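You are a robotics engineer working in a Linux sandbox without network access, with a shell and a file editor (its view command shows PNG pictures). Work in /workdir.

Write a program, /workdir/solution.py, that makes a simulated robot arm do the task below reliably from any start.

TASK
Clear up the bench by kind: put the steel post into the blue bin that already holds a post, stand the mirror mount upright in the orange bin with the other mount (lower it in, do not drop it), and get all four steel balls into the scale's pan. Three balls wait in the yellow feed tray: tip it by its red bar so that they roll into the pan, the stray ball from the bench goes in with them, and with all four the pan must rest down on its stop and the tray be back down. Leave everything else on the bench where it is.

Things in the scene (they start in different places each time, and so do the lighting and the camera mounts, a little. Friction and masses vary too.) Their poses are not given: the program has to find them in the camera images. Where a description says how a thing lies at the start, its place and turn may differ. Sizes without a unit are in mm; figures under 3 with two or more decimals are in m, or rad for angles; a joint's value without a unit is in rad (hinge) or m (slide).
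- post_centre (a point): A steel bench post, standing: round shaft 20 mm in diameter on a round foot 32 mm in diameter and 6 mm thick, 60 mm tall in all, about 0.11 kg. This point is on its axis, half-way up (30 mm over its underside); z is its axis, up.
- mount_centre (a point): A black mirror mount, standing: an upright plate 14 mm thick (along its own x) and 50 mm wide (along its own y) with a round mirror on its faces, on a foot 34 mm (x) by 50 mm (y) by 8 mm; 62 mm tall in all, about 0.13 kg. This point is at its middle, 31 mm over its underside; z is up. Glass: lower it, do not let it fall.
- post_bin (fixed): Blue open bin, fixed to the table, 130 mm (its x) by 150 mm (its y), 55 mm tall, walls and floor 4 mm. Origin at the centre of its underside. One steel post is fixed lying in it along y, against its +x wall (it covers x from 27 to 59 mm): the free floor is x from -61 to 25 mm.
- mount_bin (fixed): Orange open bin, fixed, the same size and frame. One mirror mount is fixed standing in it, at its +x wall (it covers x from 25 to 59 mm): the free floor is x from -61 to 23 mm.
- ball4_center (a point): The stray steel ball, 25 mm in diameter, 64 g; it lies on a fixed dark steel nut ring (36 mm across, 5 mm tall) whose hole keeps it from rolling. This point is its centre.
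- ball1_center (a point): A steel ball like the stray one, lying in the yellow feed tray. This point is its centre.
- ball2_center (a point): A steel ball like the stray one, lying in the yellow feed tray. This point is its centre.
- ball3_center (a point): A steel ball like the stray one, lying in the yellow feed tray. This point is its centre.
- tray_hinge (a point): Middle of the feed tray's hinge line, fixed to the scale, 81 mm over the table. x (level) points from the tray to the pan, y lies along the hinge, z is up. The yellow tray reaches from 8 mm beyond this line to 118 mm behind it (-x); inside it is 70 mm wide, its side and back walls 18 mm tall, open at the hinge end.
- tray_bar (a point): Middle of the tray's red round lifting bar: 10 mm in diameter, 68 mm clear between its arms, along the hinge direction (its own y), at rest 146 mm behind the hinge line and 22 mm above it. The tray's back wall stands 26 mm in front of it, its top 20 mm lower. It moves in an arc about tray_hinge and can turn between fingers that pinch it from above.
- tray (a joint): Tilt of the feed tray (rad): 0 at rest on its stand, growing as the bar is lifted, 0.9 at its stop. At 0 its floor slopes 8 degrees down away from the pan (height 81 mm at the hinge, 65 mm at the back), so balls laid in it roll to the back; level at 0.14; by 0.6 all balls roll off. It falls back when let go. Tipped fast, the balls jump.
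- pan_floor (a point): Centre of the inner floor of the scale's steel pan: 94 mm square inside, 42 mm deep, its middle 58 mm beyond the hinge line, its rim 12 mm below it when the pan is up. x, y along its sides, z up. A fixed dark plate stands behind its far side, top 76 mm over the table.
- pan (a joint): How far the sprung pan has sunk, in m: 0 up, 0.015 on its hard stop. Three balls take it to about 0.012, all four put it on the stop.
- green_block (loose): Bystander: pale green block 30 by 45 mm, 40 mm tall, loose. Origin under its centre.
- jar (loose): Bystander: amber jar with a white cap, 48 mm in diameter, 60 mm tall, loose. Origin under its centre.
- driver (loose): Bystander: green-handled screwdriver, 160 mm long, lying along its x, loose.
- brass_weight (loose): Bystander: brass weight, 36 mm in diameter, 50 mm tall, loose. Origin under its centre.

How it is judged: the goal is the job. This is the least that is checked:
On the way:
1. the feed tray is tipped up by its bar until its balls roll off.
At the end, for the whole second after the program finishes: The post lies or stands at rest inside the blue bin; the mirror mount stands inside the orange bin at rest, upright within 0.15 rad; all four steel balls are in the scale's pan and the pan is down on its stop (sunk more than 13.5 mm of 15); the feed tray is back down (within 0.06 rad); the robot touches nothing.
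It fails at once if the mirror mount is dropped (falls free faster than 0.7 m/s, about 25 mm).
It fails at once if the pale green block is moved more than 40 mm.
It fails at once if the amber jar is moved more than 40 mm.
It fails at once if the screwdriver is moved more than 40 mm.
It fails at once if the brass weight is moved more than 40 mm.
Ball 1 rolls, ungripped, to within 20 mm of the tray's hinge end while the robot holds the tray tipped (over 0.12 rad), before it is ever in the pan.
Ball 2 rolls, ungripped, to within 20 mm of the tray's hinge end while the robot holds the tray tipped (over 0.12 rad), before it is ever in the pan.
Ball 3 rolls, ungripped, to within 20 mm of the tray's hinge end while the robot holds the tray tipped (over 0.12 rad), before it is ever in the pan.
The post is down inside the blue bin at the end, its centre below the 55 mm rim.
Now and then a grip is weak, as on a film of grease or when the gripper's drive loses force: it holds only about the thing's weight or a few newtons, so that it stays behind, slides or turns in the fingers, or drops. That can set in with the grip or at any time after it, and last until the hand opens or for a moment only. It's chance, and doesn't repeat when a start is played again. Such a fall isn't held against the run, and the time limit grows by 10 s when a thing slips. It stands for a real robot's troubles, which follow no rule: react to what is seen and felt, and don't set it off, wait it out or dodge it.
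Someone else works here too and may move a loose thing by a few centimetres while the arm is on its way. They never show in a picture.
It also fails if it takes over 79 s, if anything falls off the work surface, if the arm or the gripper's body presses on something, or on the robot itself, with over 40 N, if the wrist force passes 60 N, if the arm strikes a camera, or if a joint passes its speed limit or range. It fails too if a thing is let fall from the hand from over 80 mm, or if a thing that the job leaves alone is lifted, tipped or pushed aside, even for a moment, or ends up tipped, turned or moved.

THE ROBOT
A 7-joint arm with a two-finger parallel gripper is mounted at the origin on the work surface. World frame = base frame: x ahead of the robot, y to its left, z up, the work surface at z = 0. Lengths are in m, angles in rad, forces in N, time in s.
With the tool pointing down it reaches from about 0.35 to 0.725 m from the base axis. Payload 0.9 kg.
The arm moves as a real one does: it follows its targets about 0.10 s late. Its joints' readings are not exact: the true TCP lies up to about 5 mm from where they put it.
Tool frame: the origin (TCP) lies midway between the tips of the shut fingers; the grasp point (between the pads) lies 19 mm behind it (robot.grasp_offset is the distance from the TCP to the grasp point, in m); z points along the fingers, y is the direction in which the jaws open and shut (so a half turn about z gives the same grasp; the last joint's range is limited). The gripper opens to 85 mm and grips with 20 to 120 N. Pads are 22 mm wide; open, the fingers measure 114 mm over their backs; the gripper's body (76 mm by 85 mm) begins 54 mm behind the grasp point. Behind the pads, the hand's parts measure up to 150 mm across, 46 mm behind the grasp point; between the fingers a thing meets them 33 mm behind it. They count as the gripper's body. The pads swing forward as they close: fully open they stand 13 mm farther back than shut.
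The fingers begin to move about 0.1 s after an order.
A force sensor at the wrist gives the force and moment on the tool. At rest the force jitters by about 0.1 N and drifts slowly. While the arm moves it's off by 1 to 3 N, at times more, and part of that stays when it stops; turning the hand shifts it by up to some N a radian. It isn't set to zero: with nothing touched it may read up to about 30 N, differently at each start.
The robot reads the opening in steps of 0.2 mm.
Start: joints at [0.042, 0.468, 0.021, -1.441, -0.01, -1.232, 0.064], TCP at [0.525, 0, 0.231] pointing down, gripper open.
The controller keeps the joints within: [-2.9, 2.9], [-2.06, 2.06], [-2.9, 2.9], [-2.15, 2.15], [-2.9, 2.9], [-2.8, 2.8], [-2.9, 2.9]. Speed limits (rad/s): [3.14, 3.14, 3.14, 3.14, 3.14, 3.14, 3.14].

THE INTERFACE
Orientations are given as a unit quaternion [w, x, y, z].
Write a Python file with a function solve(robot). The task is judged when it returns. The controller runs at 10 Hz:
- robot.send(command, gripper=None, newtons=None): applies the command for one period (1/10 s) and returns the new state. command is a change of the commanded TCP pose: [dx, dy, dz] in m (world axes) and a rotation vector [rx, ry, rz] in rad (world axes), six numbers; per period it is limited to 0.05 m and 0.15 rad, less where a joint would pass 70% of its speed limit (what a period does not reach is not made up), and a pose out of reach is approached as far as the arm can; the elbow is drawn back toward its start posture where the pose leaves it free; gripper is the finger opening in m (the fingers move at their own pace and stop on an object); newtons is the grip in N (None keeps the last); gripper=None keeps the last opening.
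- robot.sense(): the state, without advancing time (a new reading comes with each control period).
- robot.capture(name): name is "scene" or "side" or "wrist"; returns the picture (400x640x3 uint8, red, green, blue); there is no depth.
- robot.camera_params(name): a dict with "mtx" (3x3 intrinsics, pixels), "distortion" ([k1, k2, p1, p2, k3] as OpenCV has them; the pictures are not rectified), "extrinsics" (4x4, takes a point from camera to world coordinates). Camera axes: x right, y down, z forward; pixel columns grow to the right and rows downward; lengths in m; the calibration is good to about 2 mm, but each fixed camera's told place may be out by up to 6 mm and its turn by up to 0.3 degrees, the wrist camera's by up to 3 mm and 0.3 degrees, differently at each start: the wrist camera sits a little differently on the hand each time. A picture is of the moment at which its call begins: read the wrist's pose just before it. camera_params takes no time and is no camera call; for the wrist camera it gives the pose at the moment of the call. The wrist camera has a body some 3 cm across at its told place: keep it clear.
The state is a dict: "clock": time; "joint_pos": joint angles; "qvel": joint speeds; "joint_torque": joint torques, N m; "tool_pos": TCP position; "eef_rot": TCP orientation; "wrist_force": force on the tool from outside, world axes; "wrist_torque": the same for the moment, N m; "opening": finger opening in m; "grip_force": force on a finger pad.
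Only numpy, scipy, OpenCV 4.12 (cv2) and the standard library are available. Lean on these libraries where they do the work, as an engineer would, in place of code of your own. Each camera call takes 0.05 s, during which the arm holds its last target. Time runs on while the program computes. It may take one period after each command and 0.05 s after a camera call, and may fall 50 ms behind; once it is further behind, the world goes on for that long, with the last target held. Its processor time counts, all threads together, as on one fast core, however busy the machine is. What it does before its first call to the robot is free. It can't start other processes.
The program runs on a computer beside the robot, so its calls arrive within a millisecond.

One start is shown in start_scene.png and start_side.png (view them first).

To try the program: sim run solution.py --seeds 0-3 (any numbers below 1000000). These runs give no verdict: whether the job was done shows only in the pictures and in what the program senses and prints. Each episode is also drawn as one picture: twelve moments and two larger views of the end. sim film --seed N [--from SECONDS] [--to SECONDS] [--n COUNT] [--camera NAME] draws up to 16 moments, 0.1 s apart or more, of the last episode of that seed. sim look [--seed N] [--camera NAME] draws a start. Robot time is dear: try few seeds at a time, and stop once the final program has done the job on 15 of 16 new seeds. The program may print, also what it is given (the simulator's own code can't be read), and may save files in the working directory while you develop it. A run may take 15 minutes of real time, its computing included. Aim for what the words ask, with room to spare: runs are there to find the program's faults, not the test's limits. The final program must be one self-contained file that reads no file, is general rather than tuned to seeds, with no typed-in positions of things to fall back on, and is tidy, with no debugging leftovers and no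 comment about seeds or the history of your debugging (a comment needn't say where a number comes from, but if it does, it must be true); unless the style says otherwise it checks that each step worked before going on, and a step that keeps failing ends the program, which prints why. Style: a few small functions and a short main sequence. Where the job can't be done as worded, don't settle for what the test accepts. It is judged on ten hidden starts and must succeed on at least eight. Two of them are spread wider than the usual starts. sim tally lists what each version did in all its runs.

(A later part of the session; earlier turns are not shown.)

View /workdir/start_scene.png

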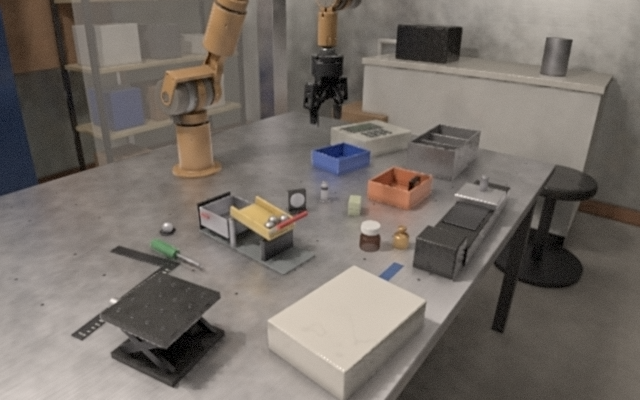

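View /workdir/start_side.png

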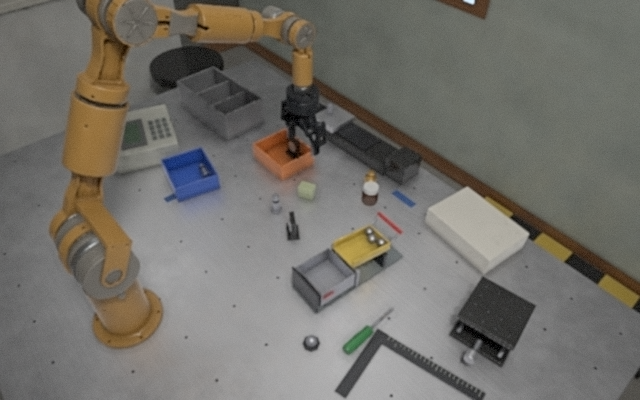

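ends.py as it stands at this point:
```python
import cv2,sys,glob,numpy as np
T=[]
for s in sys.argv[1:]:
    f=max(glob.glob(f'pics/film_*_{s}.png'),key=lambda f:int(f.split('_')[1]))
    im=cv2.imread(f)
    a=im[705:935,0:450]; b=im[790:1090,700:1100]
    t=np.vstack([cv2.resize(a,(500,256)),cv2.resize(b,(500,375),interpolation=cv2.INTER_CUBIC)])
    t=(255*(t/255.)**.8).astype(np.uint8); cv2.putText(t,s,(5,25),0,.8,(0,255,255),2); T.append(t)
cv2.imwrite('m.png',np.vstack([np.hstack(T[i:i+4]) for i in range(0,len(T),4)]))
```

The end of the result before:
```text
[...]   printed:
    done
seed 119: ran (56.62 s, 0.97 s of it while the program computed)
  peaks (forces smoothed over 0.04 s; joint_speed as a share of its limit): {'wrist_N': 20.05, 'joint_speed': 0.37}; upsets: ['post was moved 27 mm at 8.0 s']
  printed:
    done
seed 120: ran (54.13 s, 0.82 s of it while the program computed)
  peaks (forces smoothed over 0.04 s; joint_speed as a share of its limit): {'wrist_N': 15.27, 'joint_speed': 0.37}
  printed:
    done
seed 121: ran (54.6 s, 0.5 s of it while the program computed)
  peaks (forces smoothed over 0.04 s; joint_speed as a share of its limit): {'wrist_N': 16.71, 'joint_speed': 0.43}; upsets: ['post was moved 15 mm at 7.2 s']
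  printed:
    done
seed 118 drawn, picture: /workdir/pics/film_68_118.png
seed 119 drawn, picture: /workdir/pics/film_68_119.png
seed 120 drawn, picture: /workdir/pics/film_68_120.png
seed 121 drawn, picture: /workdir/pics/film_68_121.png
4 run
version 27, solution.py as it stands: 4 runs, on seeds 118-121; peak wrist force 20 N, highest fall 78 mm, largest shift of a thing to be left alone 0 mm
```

```bash
cd /workdir && sim run solution.py --seeds 122-125; sim tally | tail -1; python3 ends.py 118 119 120 121 122 123 124 125
```

View /workdir/m.png

```text
seed 122: ran (57.83 s, 1.97 s of it while the program computed)
  peaks (forces smoothed over 0.04 s; joint_speed as a share of its limit): {'wrist_N': 21.17, 'joint_speed': 0.49}; upsets: ['post was moved 25 mm at 9.1 s']
  printed:
    done
seed 123: ran (57.48 s, 1.52 s of it while the program computed)
  peaks (forces smoothed over 0.04 s; joint_speed as a share of its limit): {'wrist_N': 12.82, 'joint_speed': 0.37}; upsets: ['post was moved 18 mm at 0.9 s']
  printed:
    done
seed 124: ran (58.95 s, 1.75 s of it while the program computed)
  peaks (forces smoothed over 0.04 s; joint_speed as a share of its limit): {'wrist_N': 23.44, 'joint_speed': 0.51}
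  printed:
    done
seed 125: ran (56.48 s, 1.27 s of it while the program computed)
  peaks (forces smoothed over 0.04 s; joint_speed as a share of its limit): {'wrist_N': 15.48, 'joint_speed': 0.66}; upsets: ['post was moved 32 mm at 8.1 s']
  printed:
    done
seed 122 drawn, picture: /workdir/pics/film_72_122.png
seed 123 drawn, picture: /workdir/pics/film_72_123.png
seed 124 drawn, picture: /workdir/pics/film_72_124.png
seed 125 drawn, picture: /workdir/pics/film_72_125.png
4 run
version 27, solution.py as it stands: 8 runs, on seeds 118-125; peak wrist force 23 N, highest fall 78 mm, largest shift of a thing to be left alone 0 mm
```

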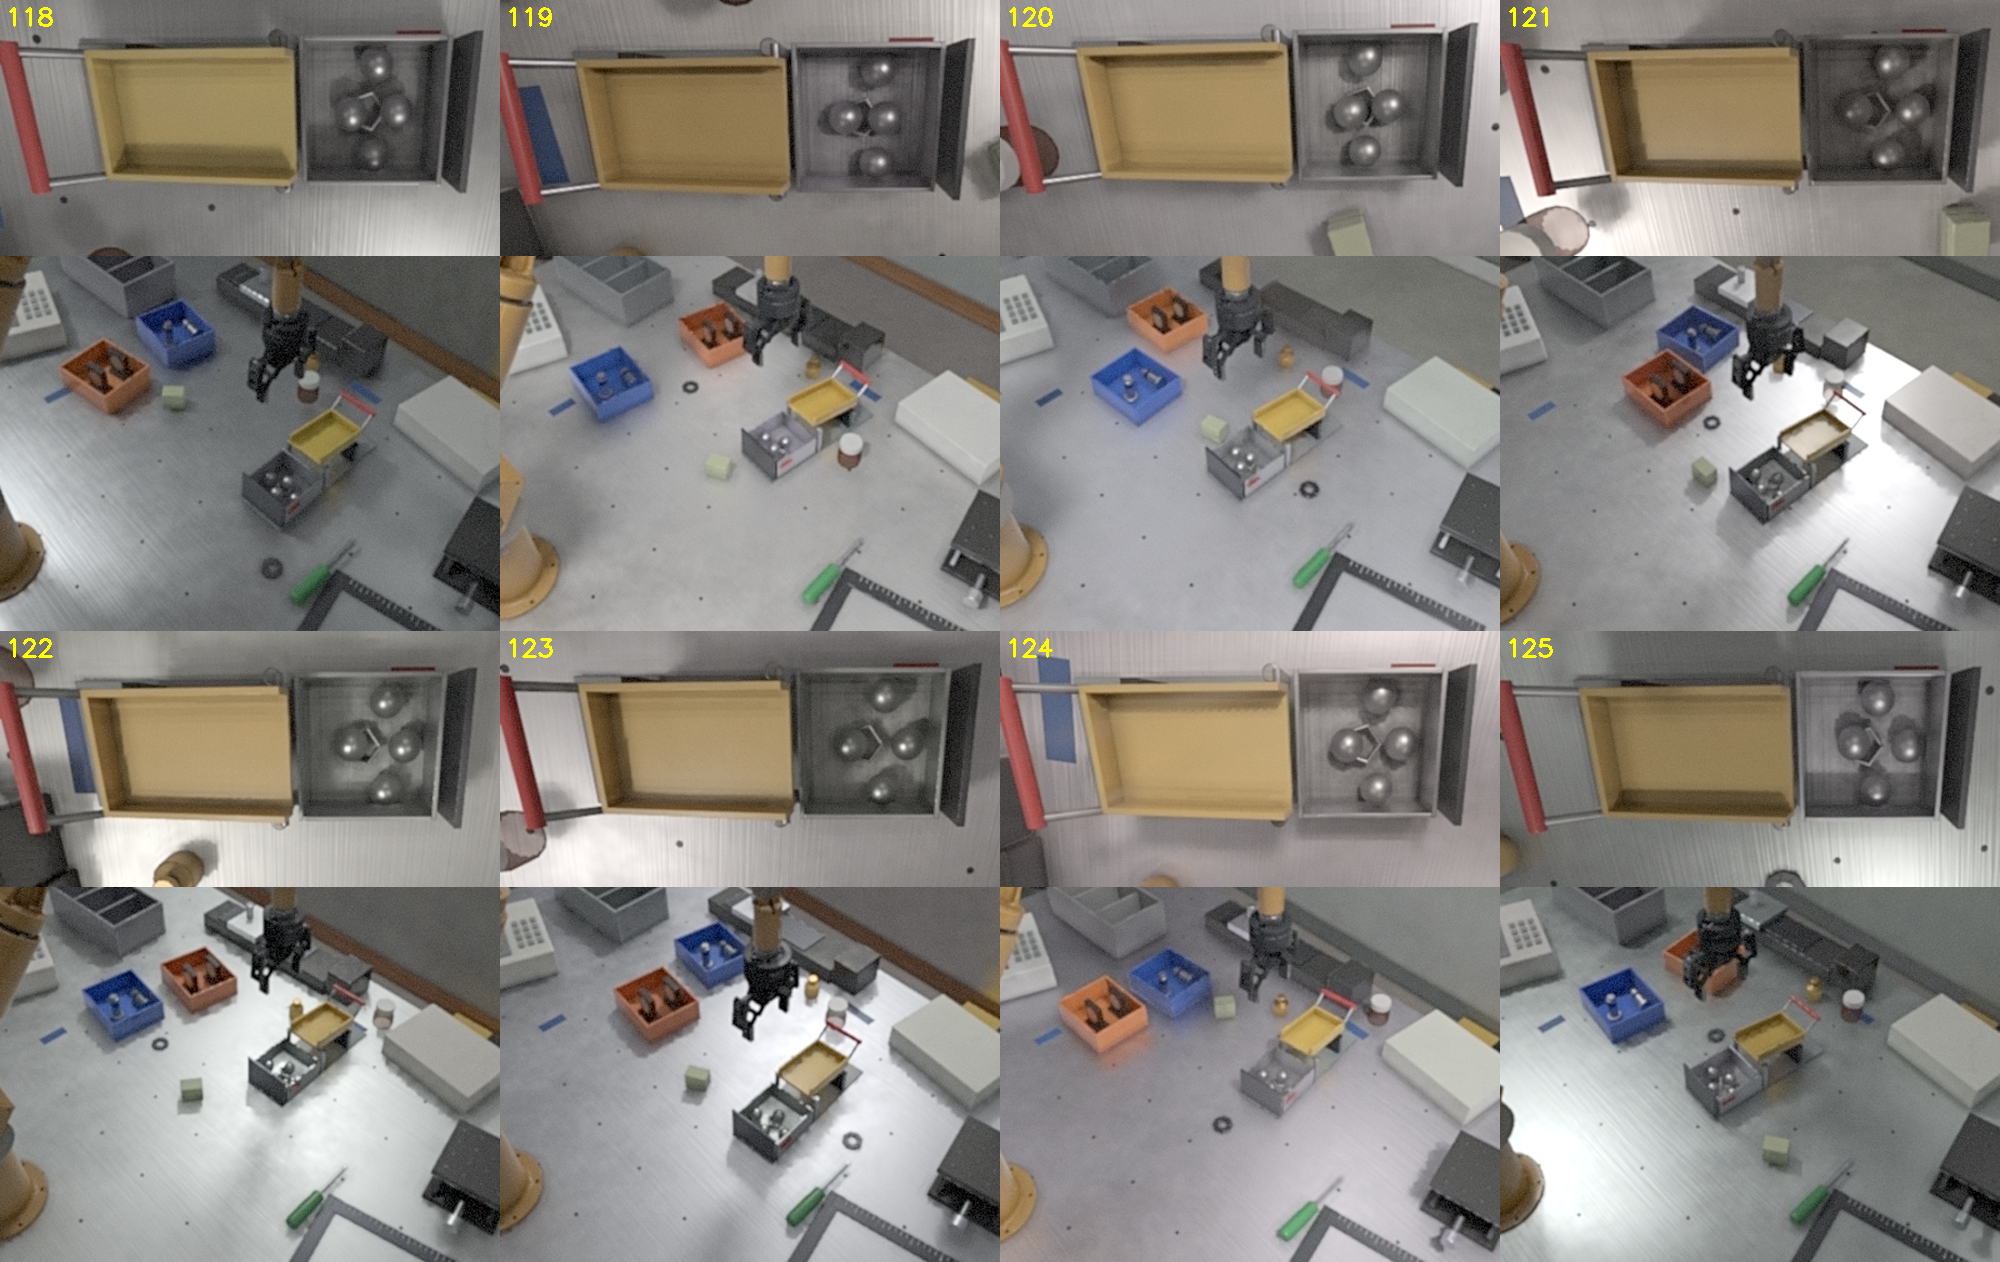

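```bash
cd /workdir && sim run solution.py --seeds 126-129; sim tally | tail -1; sim film --seed 125 --from 28 --to 31 --n 4 --camera wrist
```

```text
seed 126: ran (56.11 s, 1.56 s of it while the program computed)
  peaks (forces smoothed over 0.04 s; joint_speed as a share of its limit): {'wrist_N': 16.4, 'joint_speed': 0.43}; upsets: ['post was moved 18 mm at 8.7 s']
  printed:
    done
seed 127: ran (54.63 s, 1.43 s of it while the program computed)
  peaks (forces smoothed over 0.04 s; joint_speed as a share of its limit): {'wrist_N': 19.9, 'joint_speed': 0.37}
  printed:
    done
seed 128: ran (71.38 s, 1.68 s of it while the program computed)
  peaks (forces smoothed over 0.04 s; joint_speed as a share of its limit): {'wrist_N': 15.76, 'joint_speed': 0.5}
  printed:
    post: the grip went weak
    post: the grip went weak
    stopped: fewer than four balls are seen in the pan, and no other was found in time
seed 129: ran (55.42 s, 1.67 s of it while the program computed)
  peaks (forces smoothed over 0.04 s; joint_speed as a share of its limit): {'wrist_N': 13.41, 'joint_speed': 0.43}
  printed:
    done
seed 126 drawn, picture: /workdir/pics/film_76_126.png
seed 127 drawn, picture: /workdir/pics/film_76_127.png
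seed 128 drawn, picture: /workdir/pics/film_76_128.png
seed 129 drawn, picture: /workdir/pics/film_76_129.png
4 run
version 27, solution.py as it stands: 12 runs, on seeds 118-129; peak wrist force 23 N, highest fall 78 mm, largest shift of a thing to be left alone 0 mm
picture: /workdir/pics/part_8_125.png
```

View /workdir/pics/film_76_128.png

View /workdir/pics/part_8_125.png

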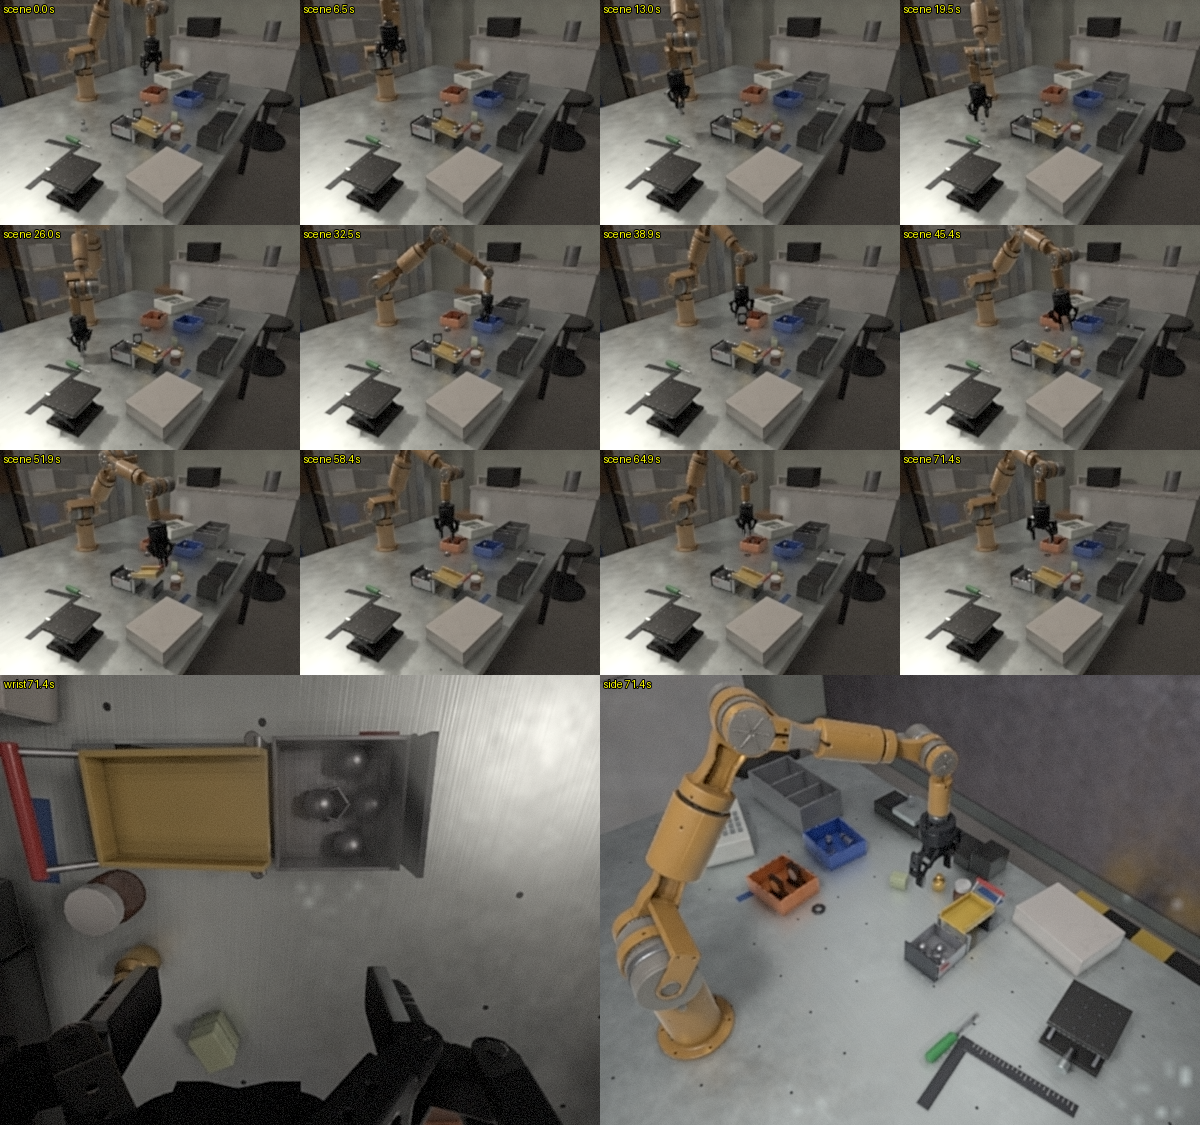

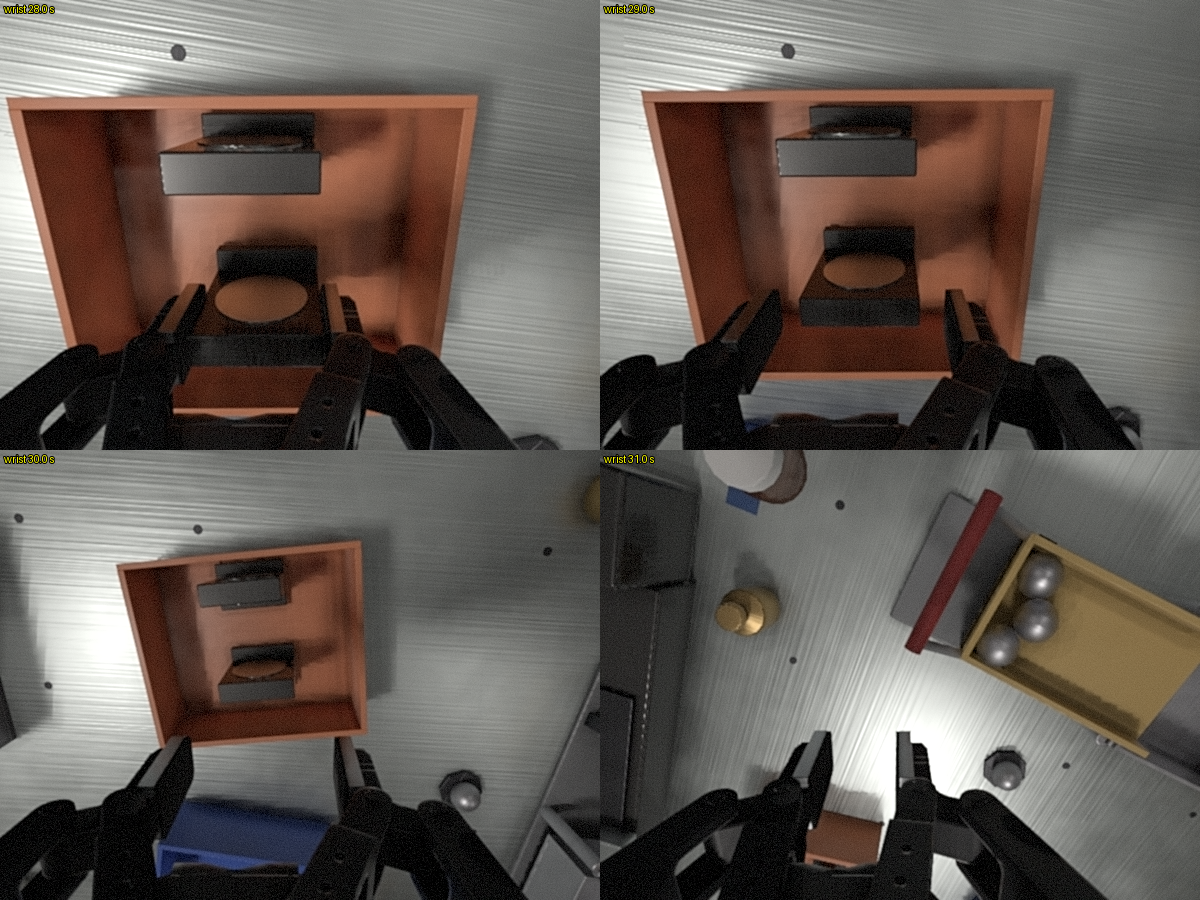

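```bash
cd /workdir && sim run solution.py --seeds 130-133; sim tally | tail -9; python3 ends.py 126 127 128 129 130 131 132 133; md5sum solution.py; grep -n "#" solution.py | grep -v -- "-----" | cut -c1-170 | sed 's/^\([0-9]*\):.*#/\1 #/'
```

View /workdir/m.png

```text
seed 130: ran (24.15 s, 3.9 s of it while the program computed)
  peaks (forces smoothed over 0.04 s; joint_speed as a share of its limit): {'wrist_N': 1.39, 'joint_speed': 0.35}; upsets: ['post was moved 34 mm at 8.2 s']
  printed:
    post: lost sight of the post
    stopped: cannot find the post any more
seed 131: ran (56.41 s, 1.61 s of it while the program computed)
  peaks (forces smoothed over 0.04 s; joint_speed as a share of its limit): {'wrist_N': 18.52, 'joint_speed': 0.39}
  printed:
    done
seed 132: ran (56.52 s, 1.62 s of it while the program computed)
  peaks (forces smoothed over 0.04 s; joint_speed as a share of its limit): {'wrist_N': 16.11, 'joint_speed': 0.49}
  printed:
    done
seed 133: ran (62.23 s, 1.62 s of it while the program computed)
  peaks (forces smoothed over 0.04 s; joint_speed as a share of its limit): {'wrist_N': 25.02, 'joint_speed': 0.44}; upsets: ['post was moved 21 mm at 8.9 s']
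  printed:
    post: the grip went weak
    done
seed 130 drawn, picture: /workdir/pics/film_80_130.png
seed 131 drawn, picture: /workdir/pics/film_80_131.png
seed 132 drawn, picture: /workdir/pics/film_80_132.png
seed 133 drawn, picture: /workdir/pics/film_80_133.png
4 run
version 19, e102.py: 1 runs, on seeds 102; peak wrist force 8 N, highest fall 62 mm, largest shift of a thing to be left alone 0 mm
version 20, dev.py: 4 runs, on seeds 100,102,104-105; peak wrist force 17 N, highest fall 76 mm, largest shift of a thing to be left alone 0 mm
version 21, solution.py: 4 runs, on seeds 106-109; peak wrist force 25 N, highest fall 76 mm, largest shift of a thing to be left alone 0 mm
version 22, dev.py: 2 runs, on seeds 106,108; peak wrist force 1 N, highest fall 0 mm, largest shift of a thing to be left alone 0 mm
version 23, dev.py: 2 runs, on seeds 106,108; peak wrist force 16 N, highest fall 69 mm, largest shift of a thing to be left alone 0 mm
version 24, solution.py: 8 runs, on seeds 110-117; peak wrist force 23 N, highest fall 75 mm, largest shift of a thing to be left alone 0 mm
version 25, dev.py: 1 runs, on seeds 117; peak wrist force 1 N, highest fall 0 mm, largest shift of a thing to be left alone 0 mm
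version 26, dev.py: 1 runs, on seeds 117; peak wrist force 15 N, highest fall 78 mm, largest shift of a thing to be left alone 0 mm
version 27, solution.py as it stands: 16 runs, on seeds 118-133; peak wrist force 25 N, highest fall 78 mm, largest shift of a thing to be left alone 0 mm
d7e7bbf49c0676b5f7811012bdcc5098  solution.py
47 # hue and its tolerance in degrees, least saturation
51 # change of log brightness per pixel that half counts
53 # cues: (kind, height, outline), the kind being a colour inside, "dark" or "bright" inside, or any "edge"
54 # solids: (outline, height) of the room it takes; period: turn after which it looks the same
55 # step: cell of the coarse search; least: lowest score that counts as found
61 # what is lower than this is floor, not obstacle
72 # an outline run backward is a hole in the colour
93 # fallen over, x running from the foot to the top
103 # the postures a thing may be left in, the most telling first, each with the score at which it is sure
150 # pad, palm, knuckle
229 # search only where the colour shows
274 # TCP height at which the empty hand clears everything
275 # grip, N
276 # height of the shoulder; from the wrist's middle to the TCP
277 # how far the fingers part to let go
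279 # s; a search of the bench begun later would overrun the time allowed
431 # centre and half size of what is searched
464 # turn: hand yaw relative to the thing (None: any); z: height of the finger tips over its support
465 # lean: pitch of the hand toward the thing's +x; the grips of a shape are listed best first
478 # turn that stands it up
503 # pads, knuckles, links, body, camera
549 # their colours tell the bystanders apart
574 # glare may hide it, and that moves with the camera
594 # too close to the bench for the arm's readings: feel for it first
721 # from the hinge: along the tray, up
723 # the pan's middle from the hinge; its floor's height under three balls
724 # tilt in each period: up to level, slowly on while the balls roll off, up to the top and back down
734 # leaning back extends the reach
740 # otherwise its place from the survey has to do
```

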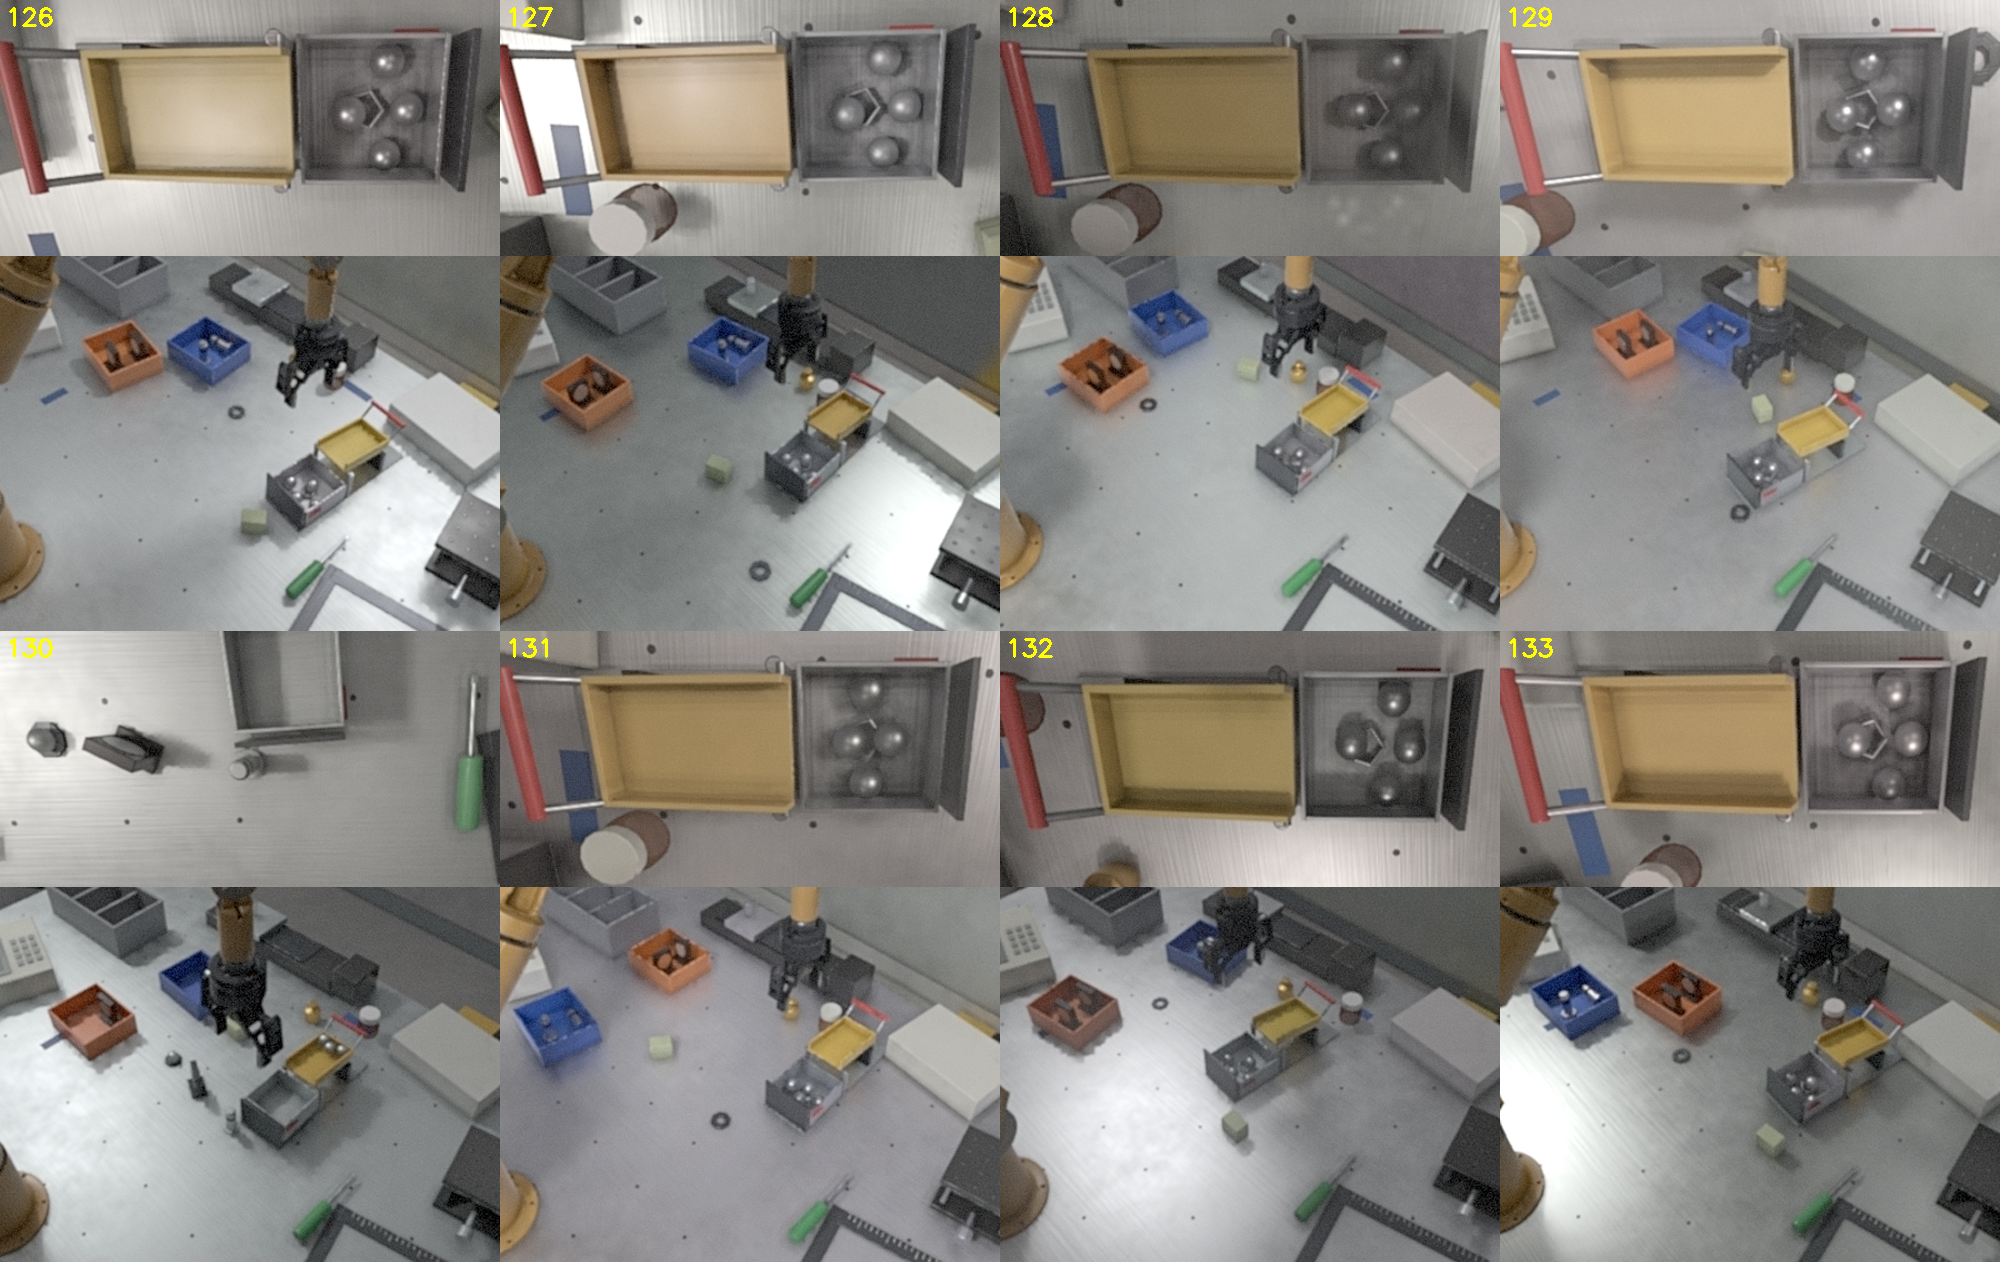

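```bash
cd /workdir && sim film --seed 132 --from 17 --to 20 --n 4 --camera wrist; sim film --seed 130 --from 8.9 --to 11.9 --n 4 --camera wrist; python3 -c "
import cv2,numpy as np
cv2.imwrite('m.png',cv2.resize(np.hstack([cv2.imread('pics/part_9_132.png'),cv2.imread('pics/part_10_130.png')]),None,fx=.7,fy=.7))"
```

View /workdir/m.png

```text
picture: /workdir/pics/part_9_132.png
picture: /workdir/pics/part_10_130.png
```

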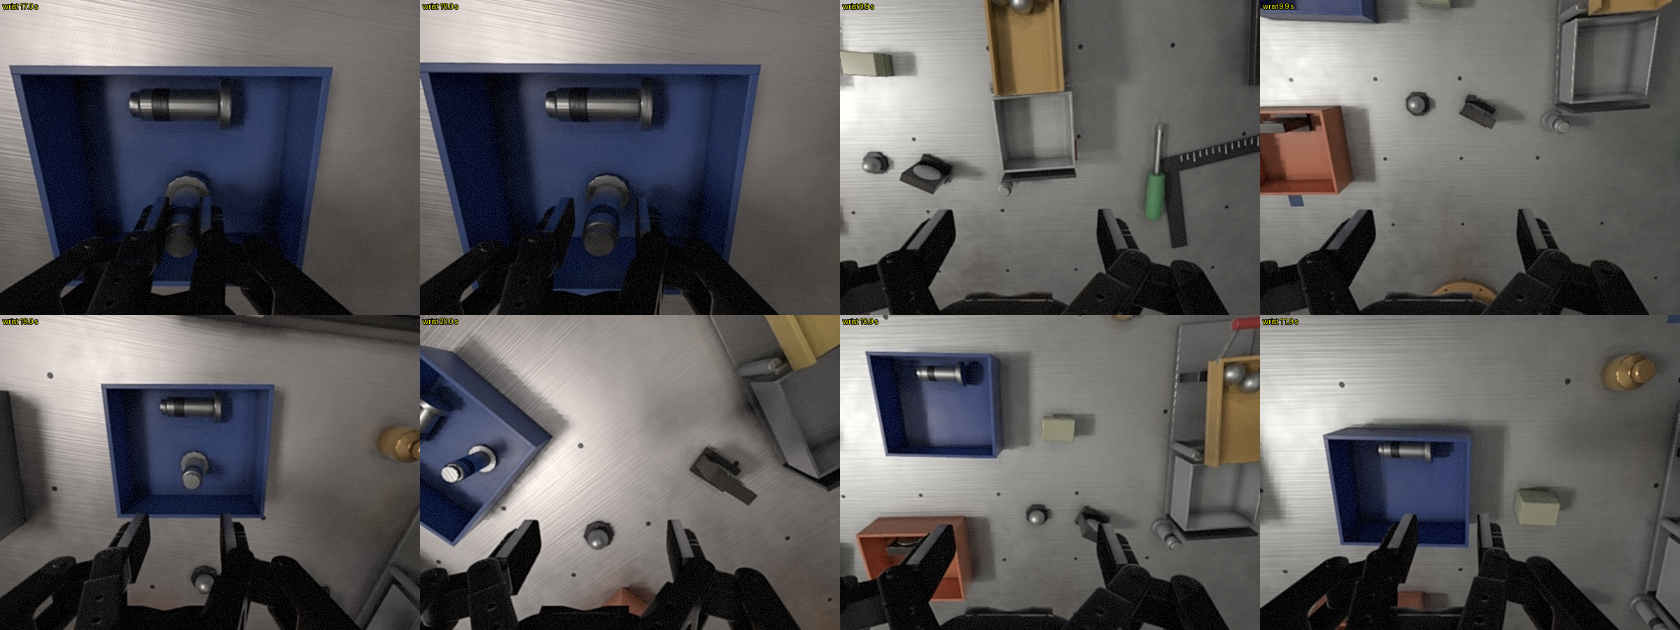

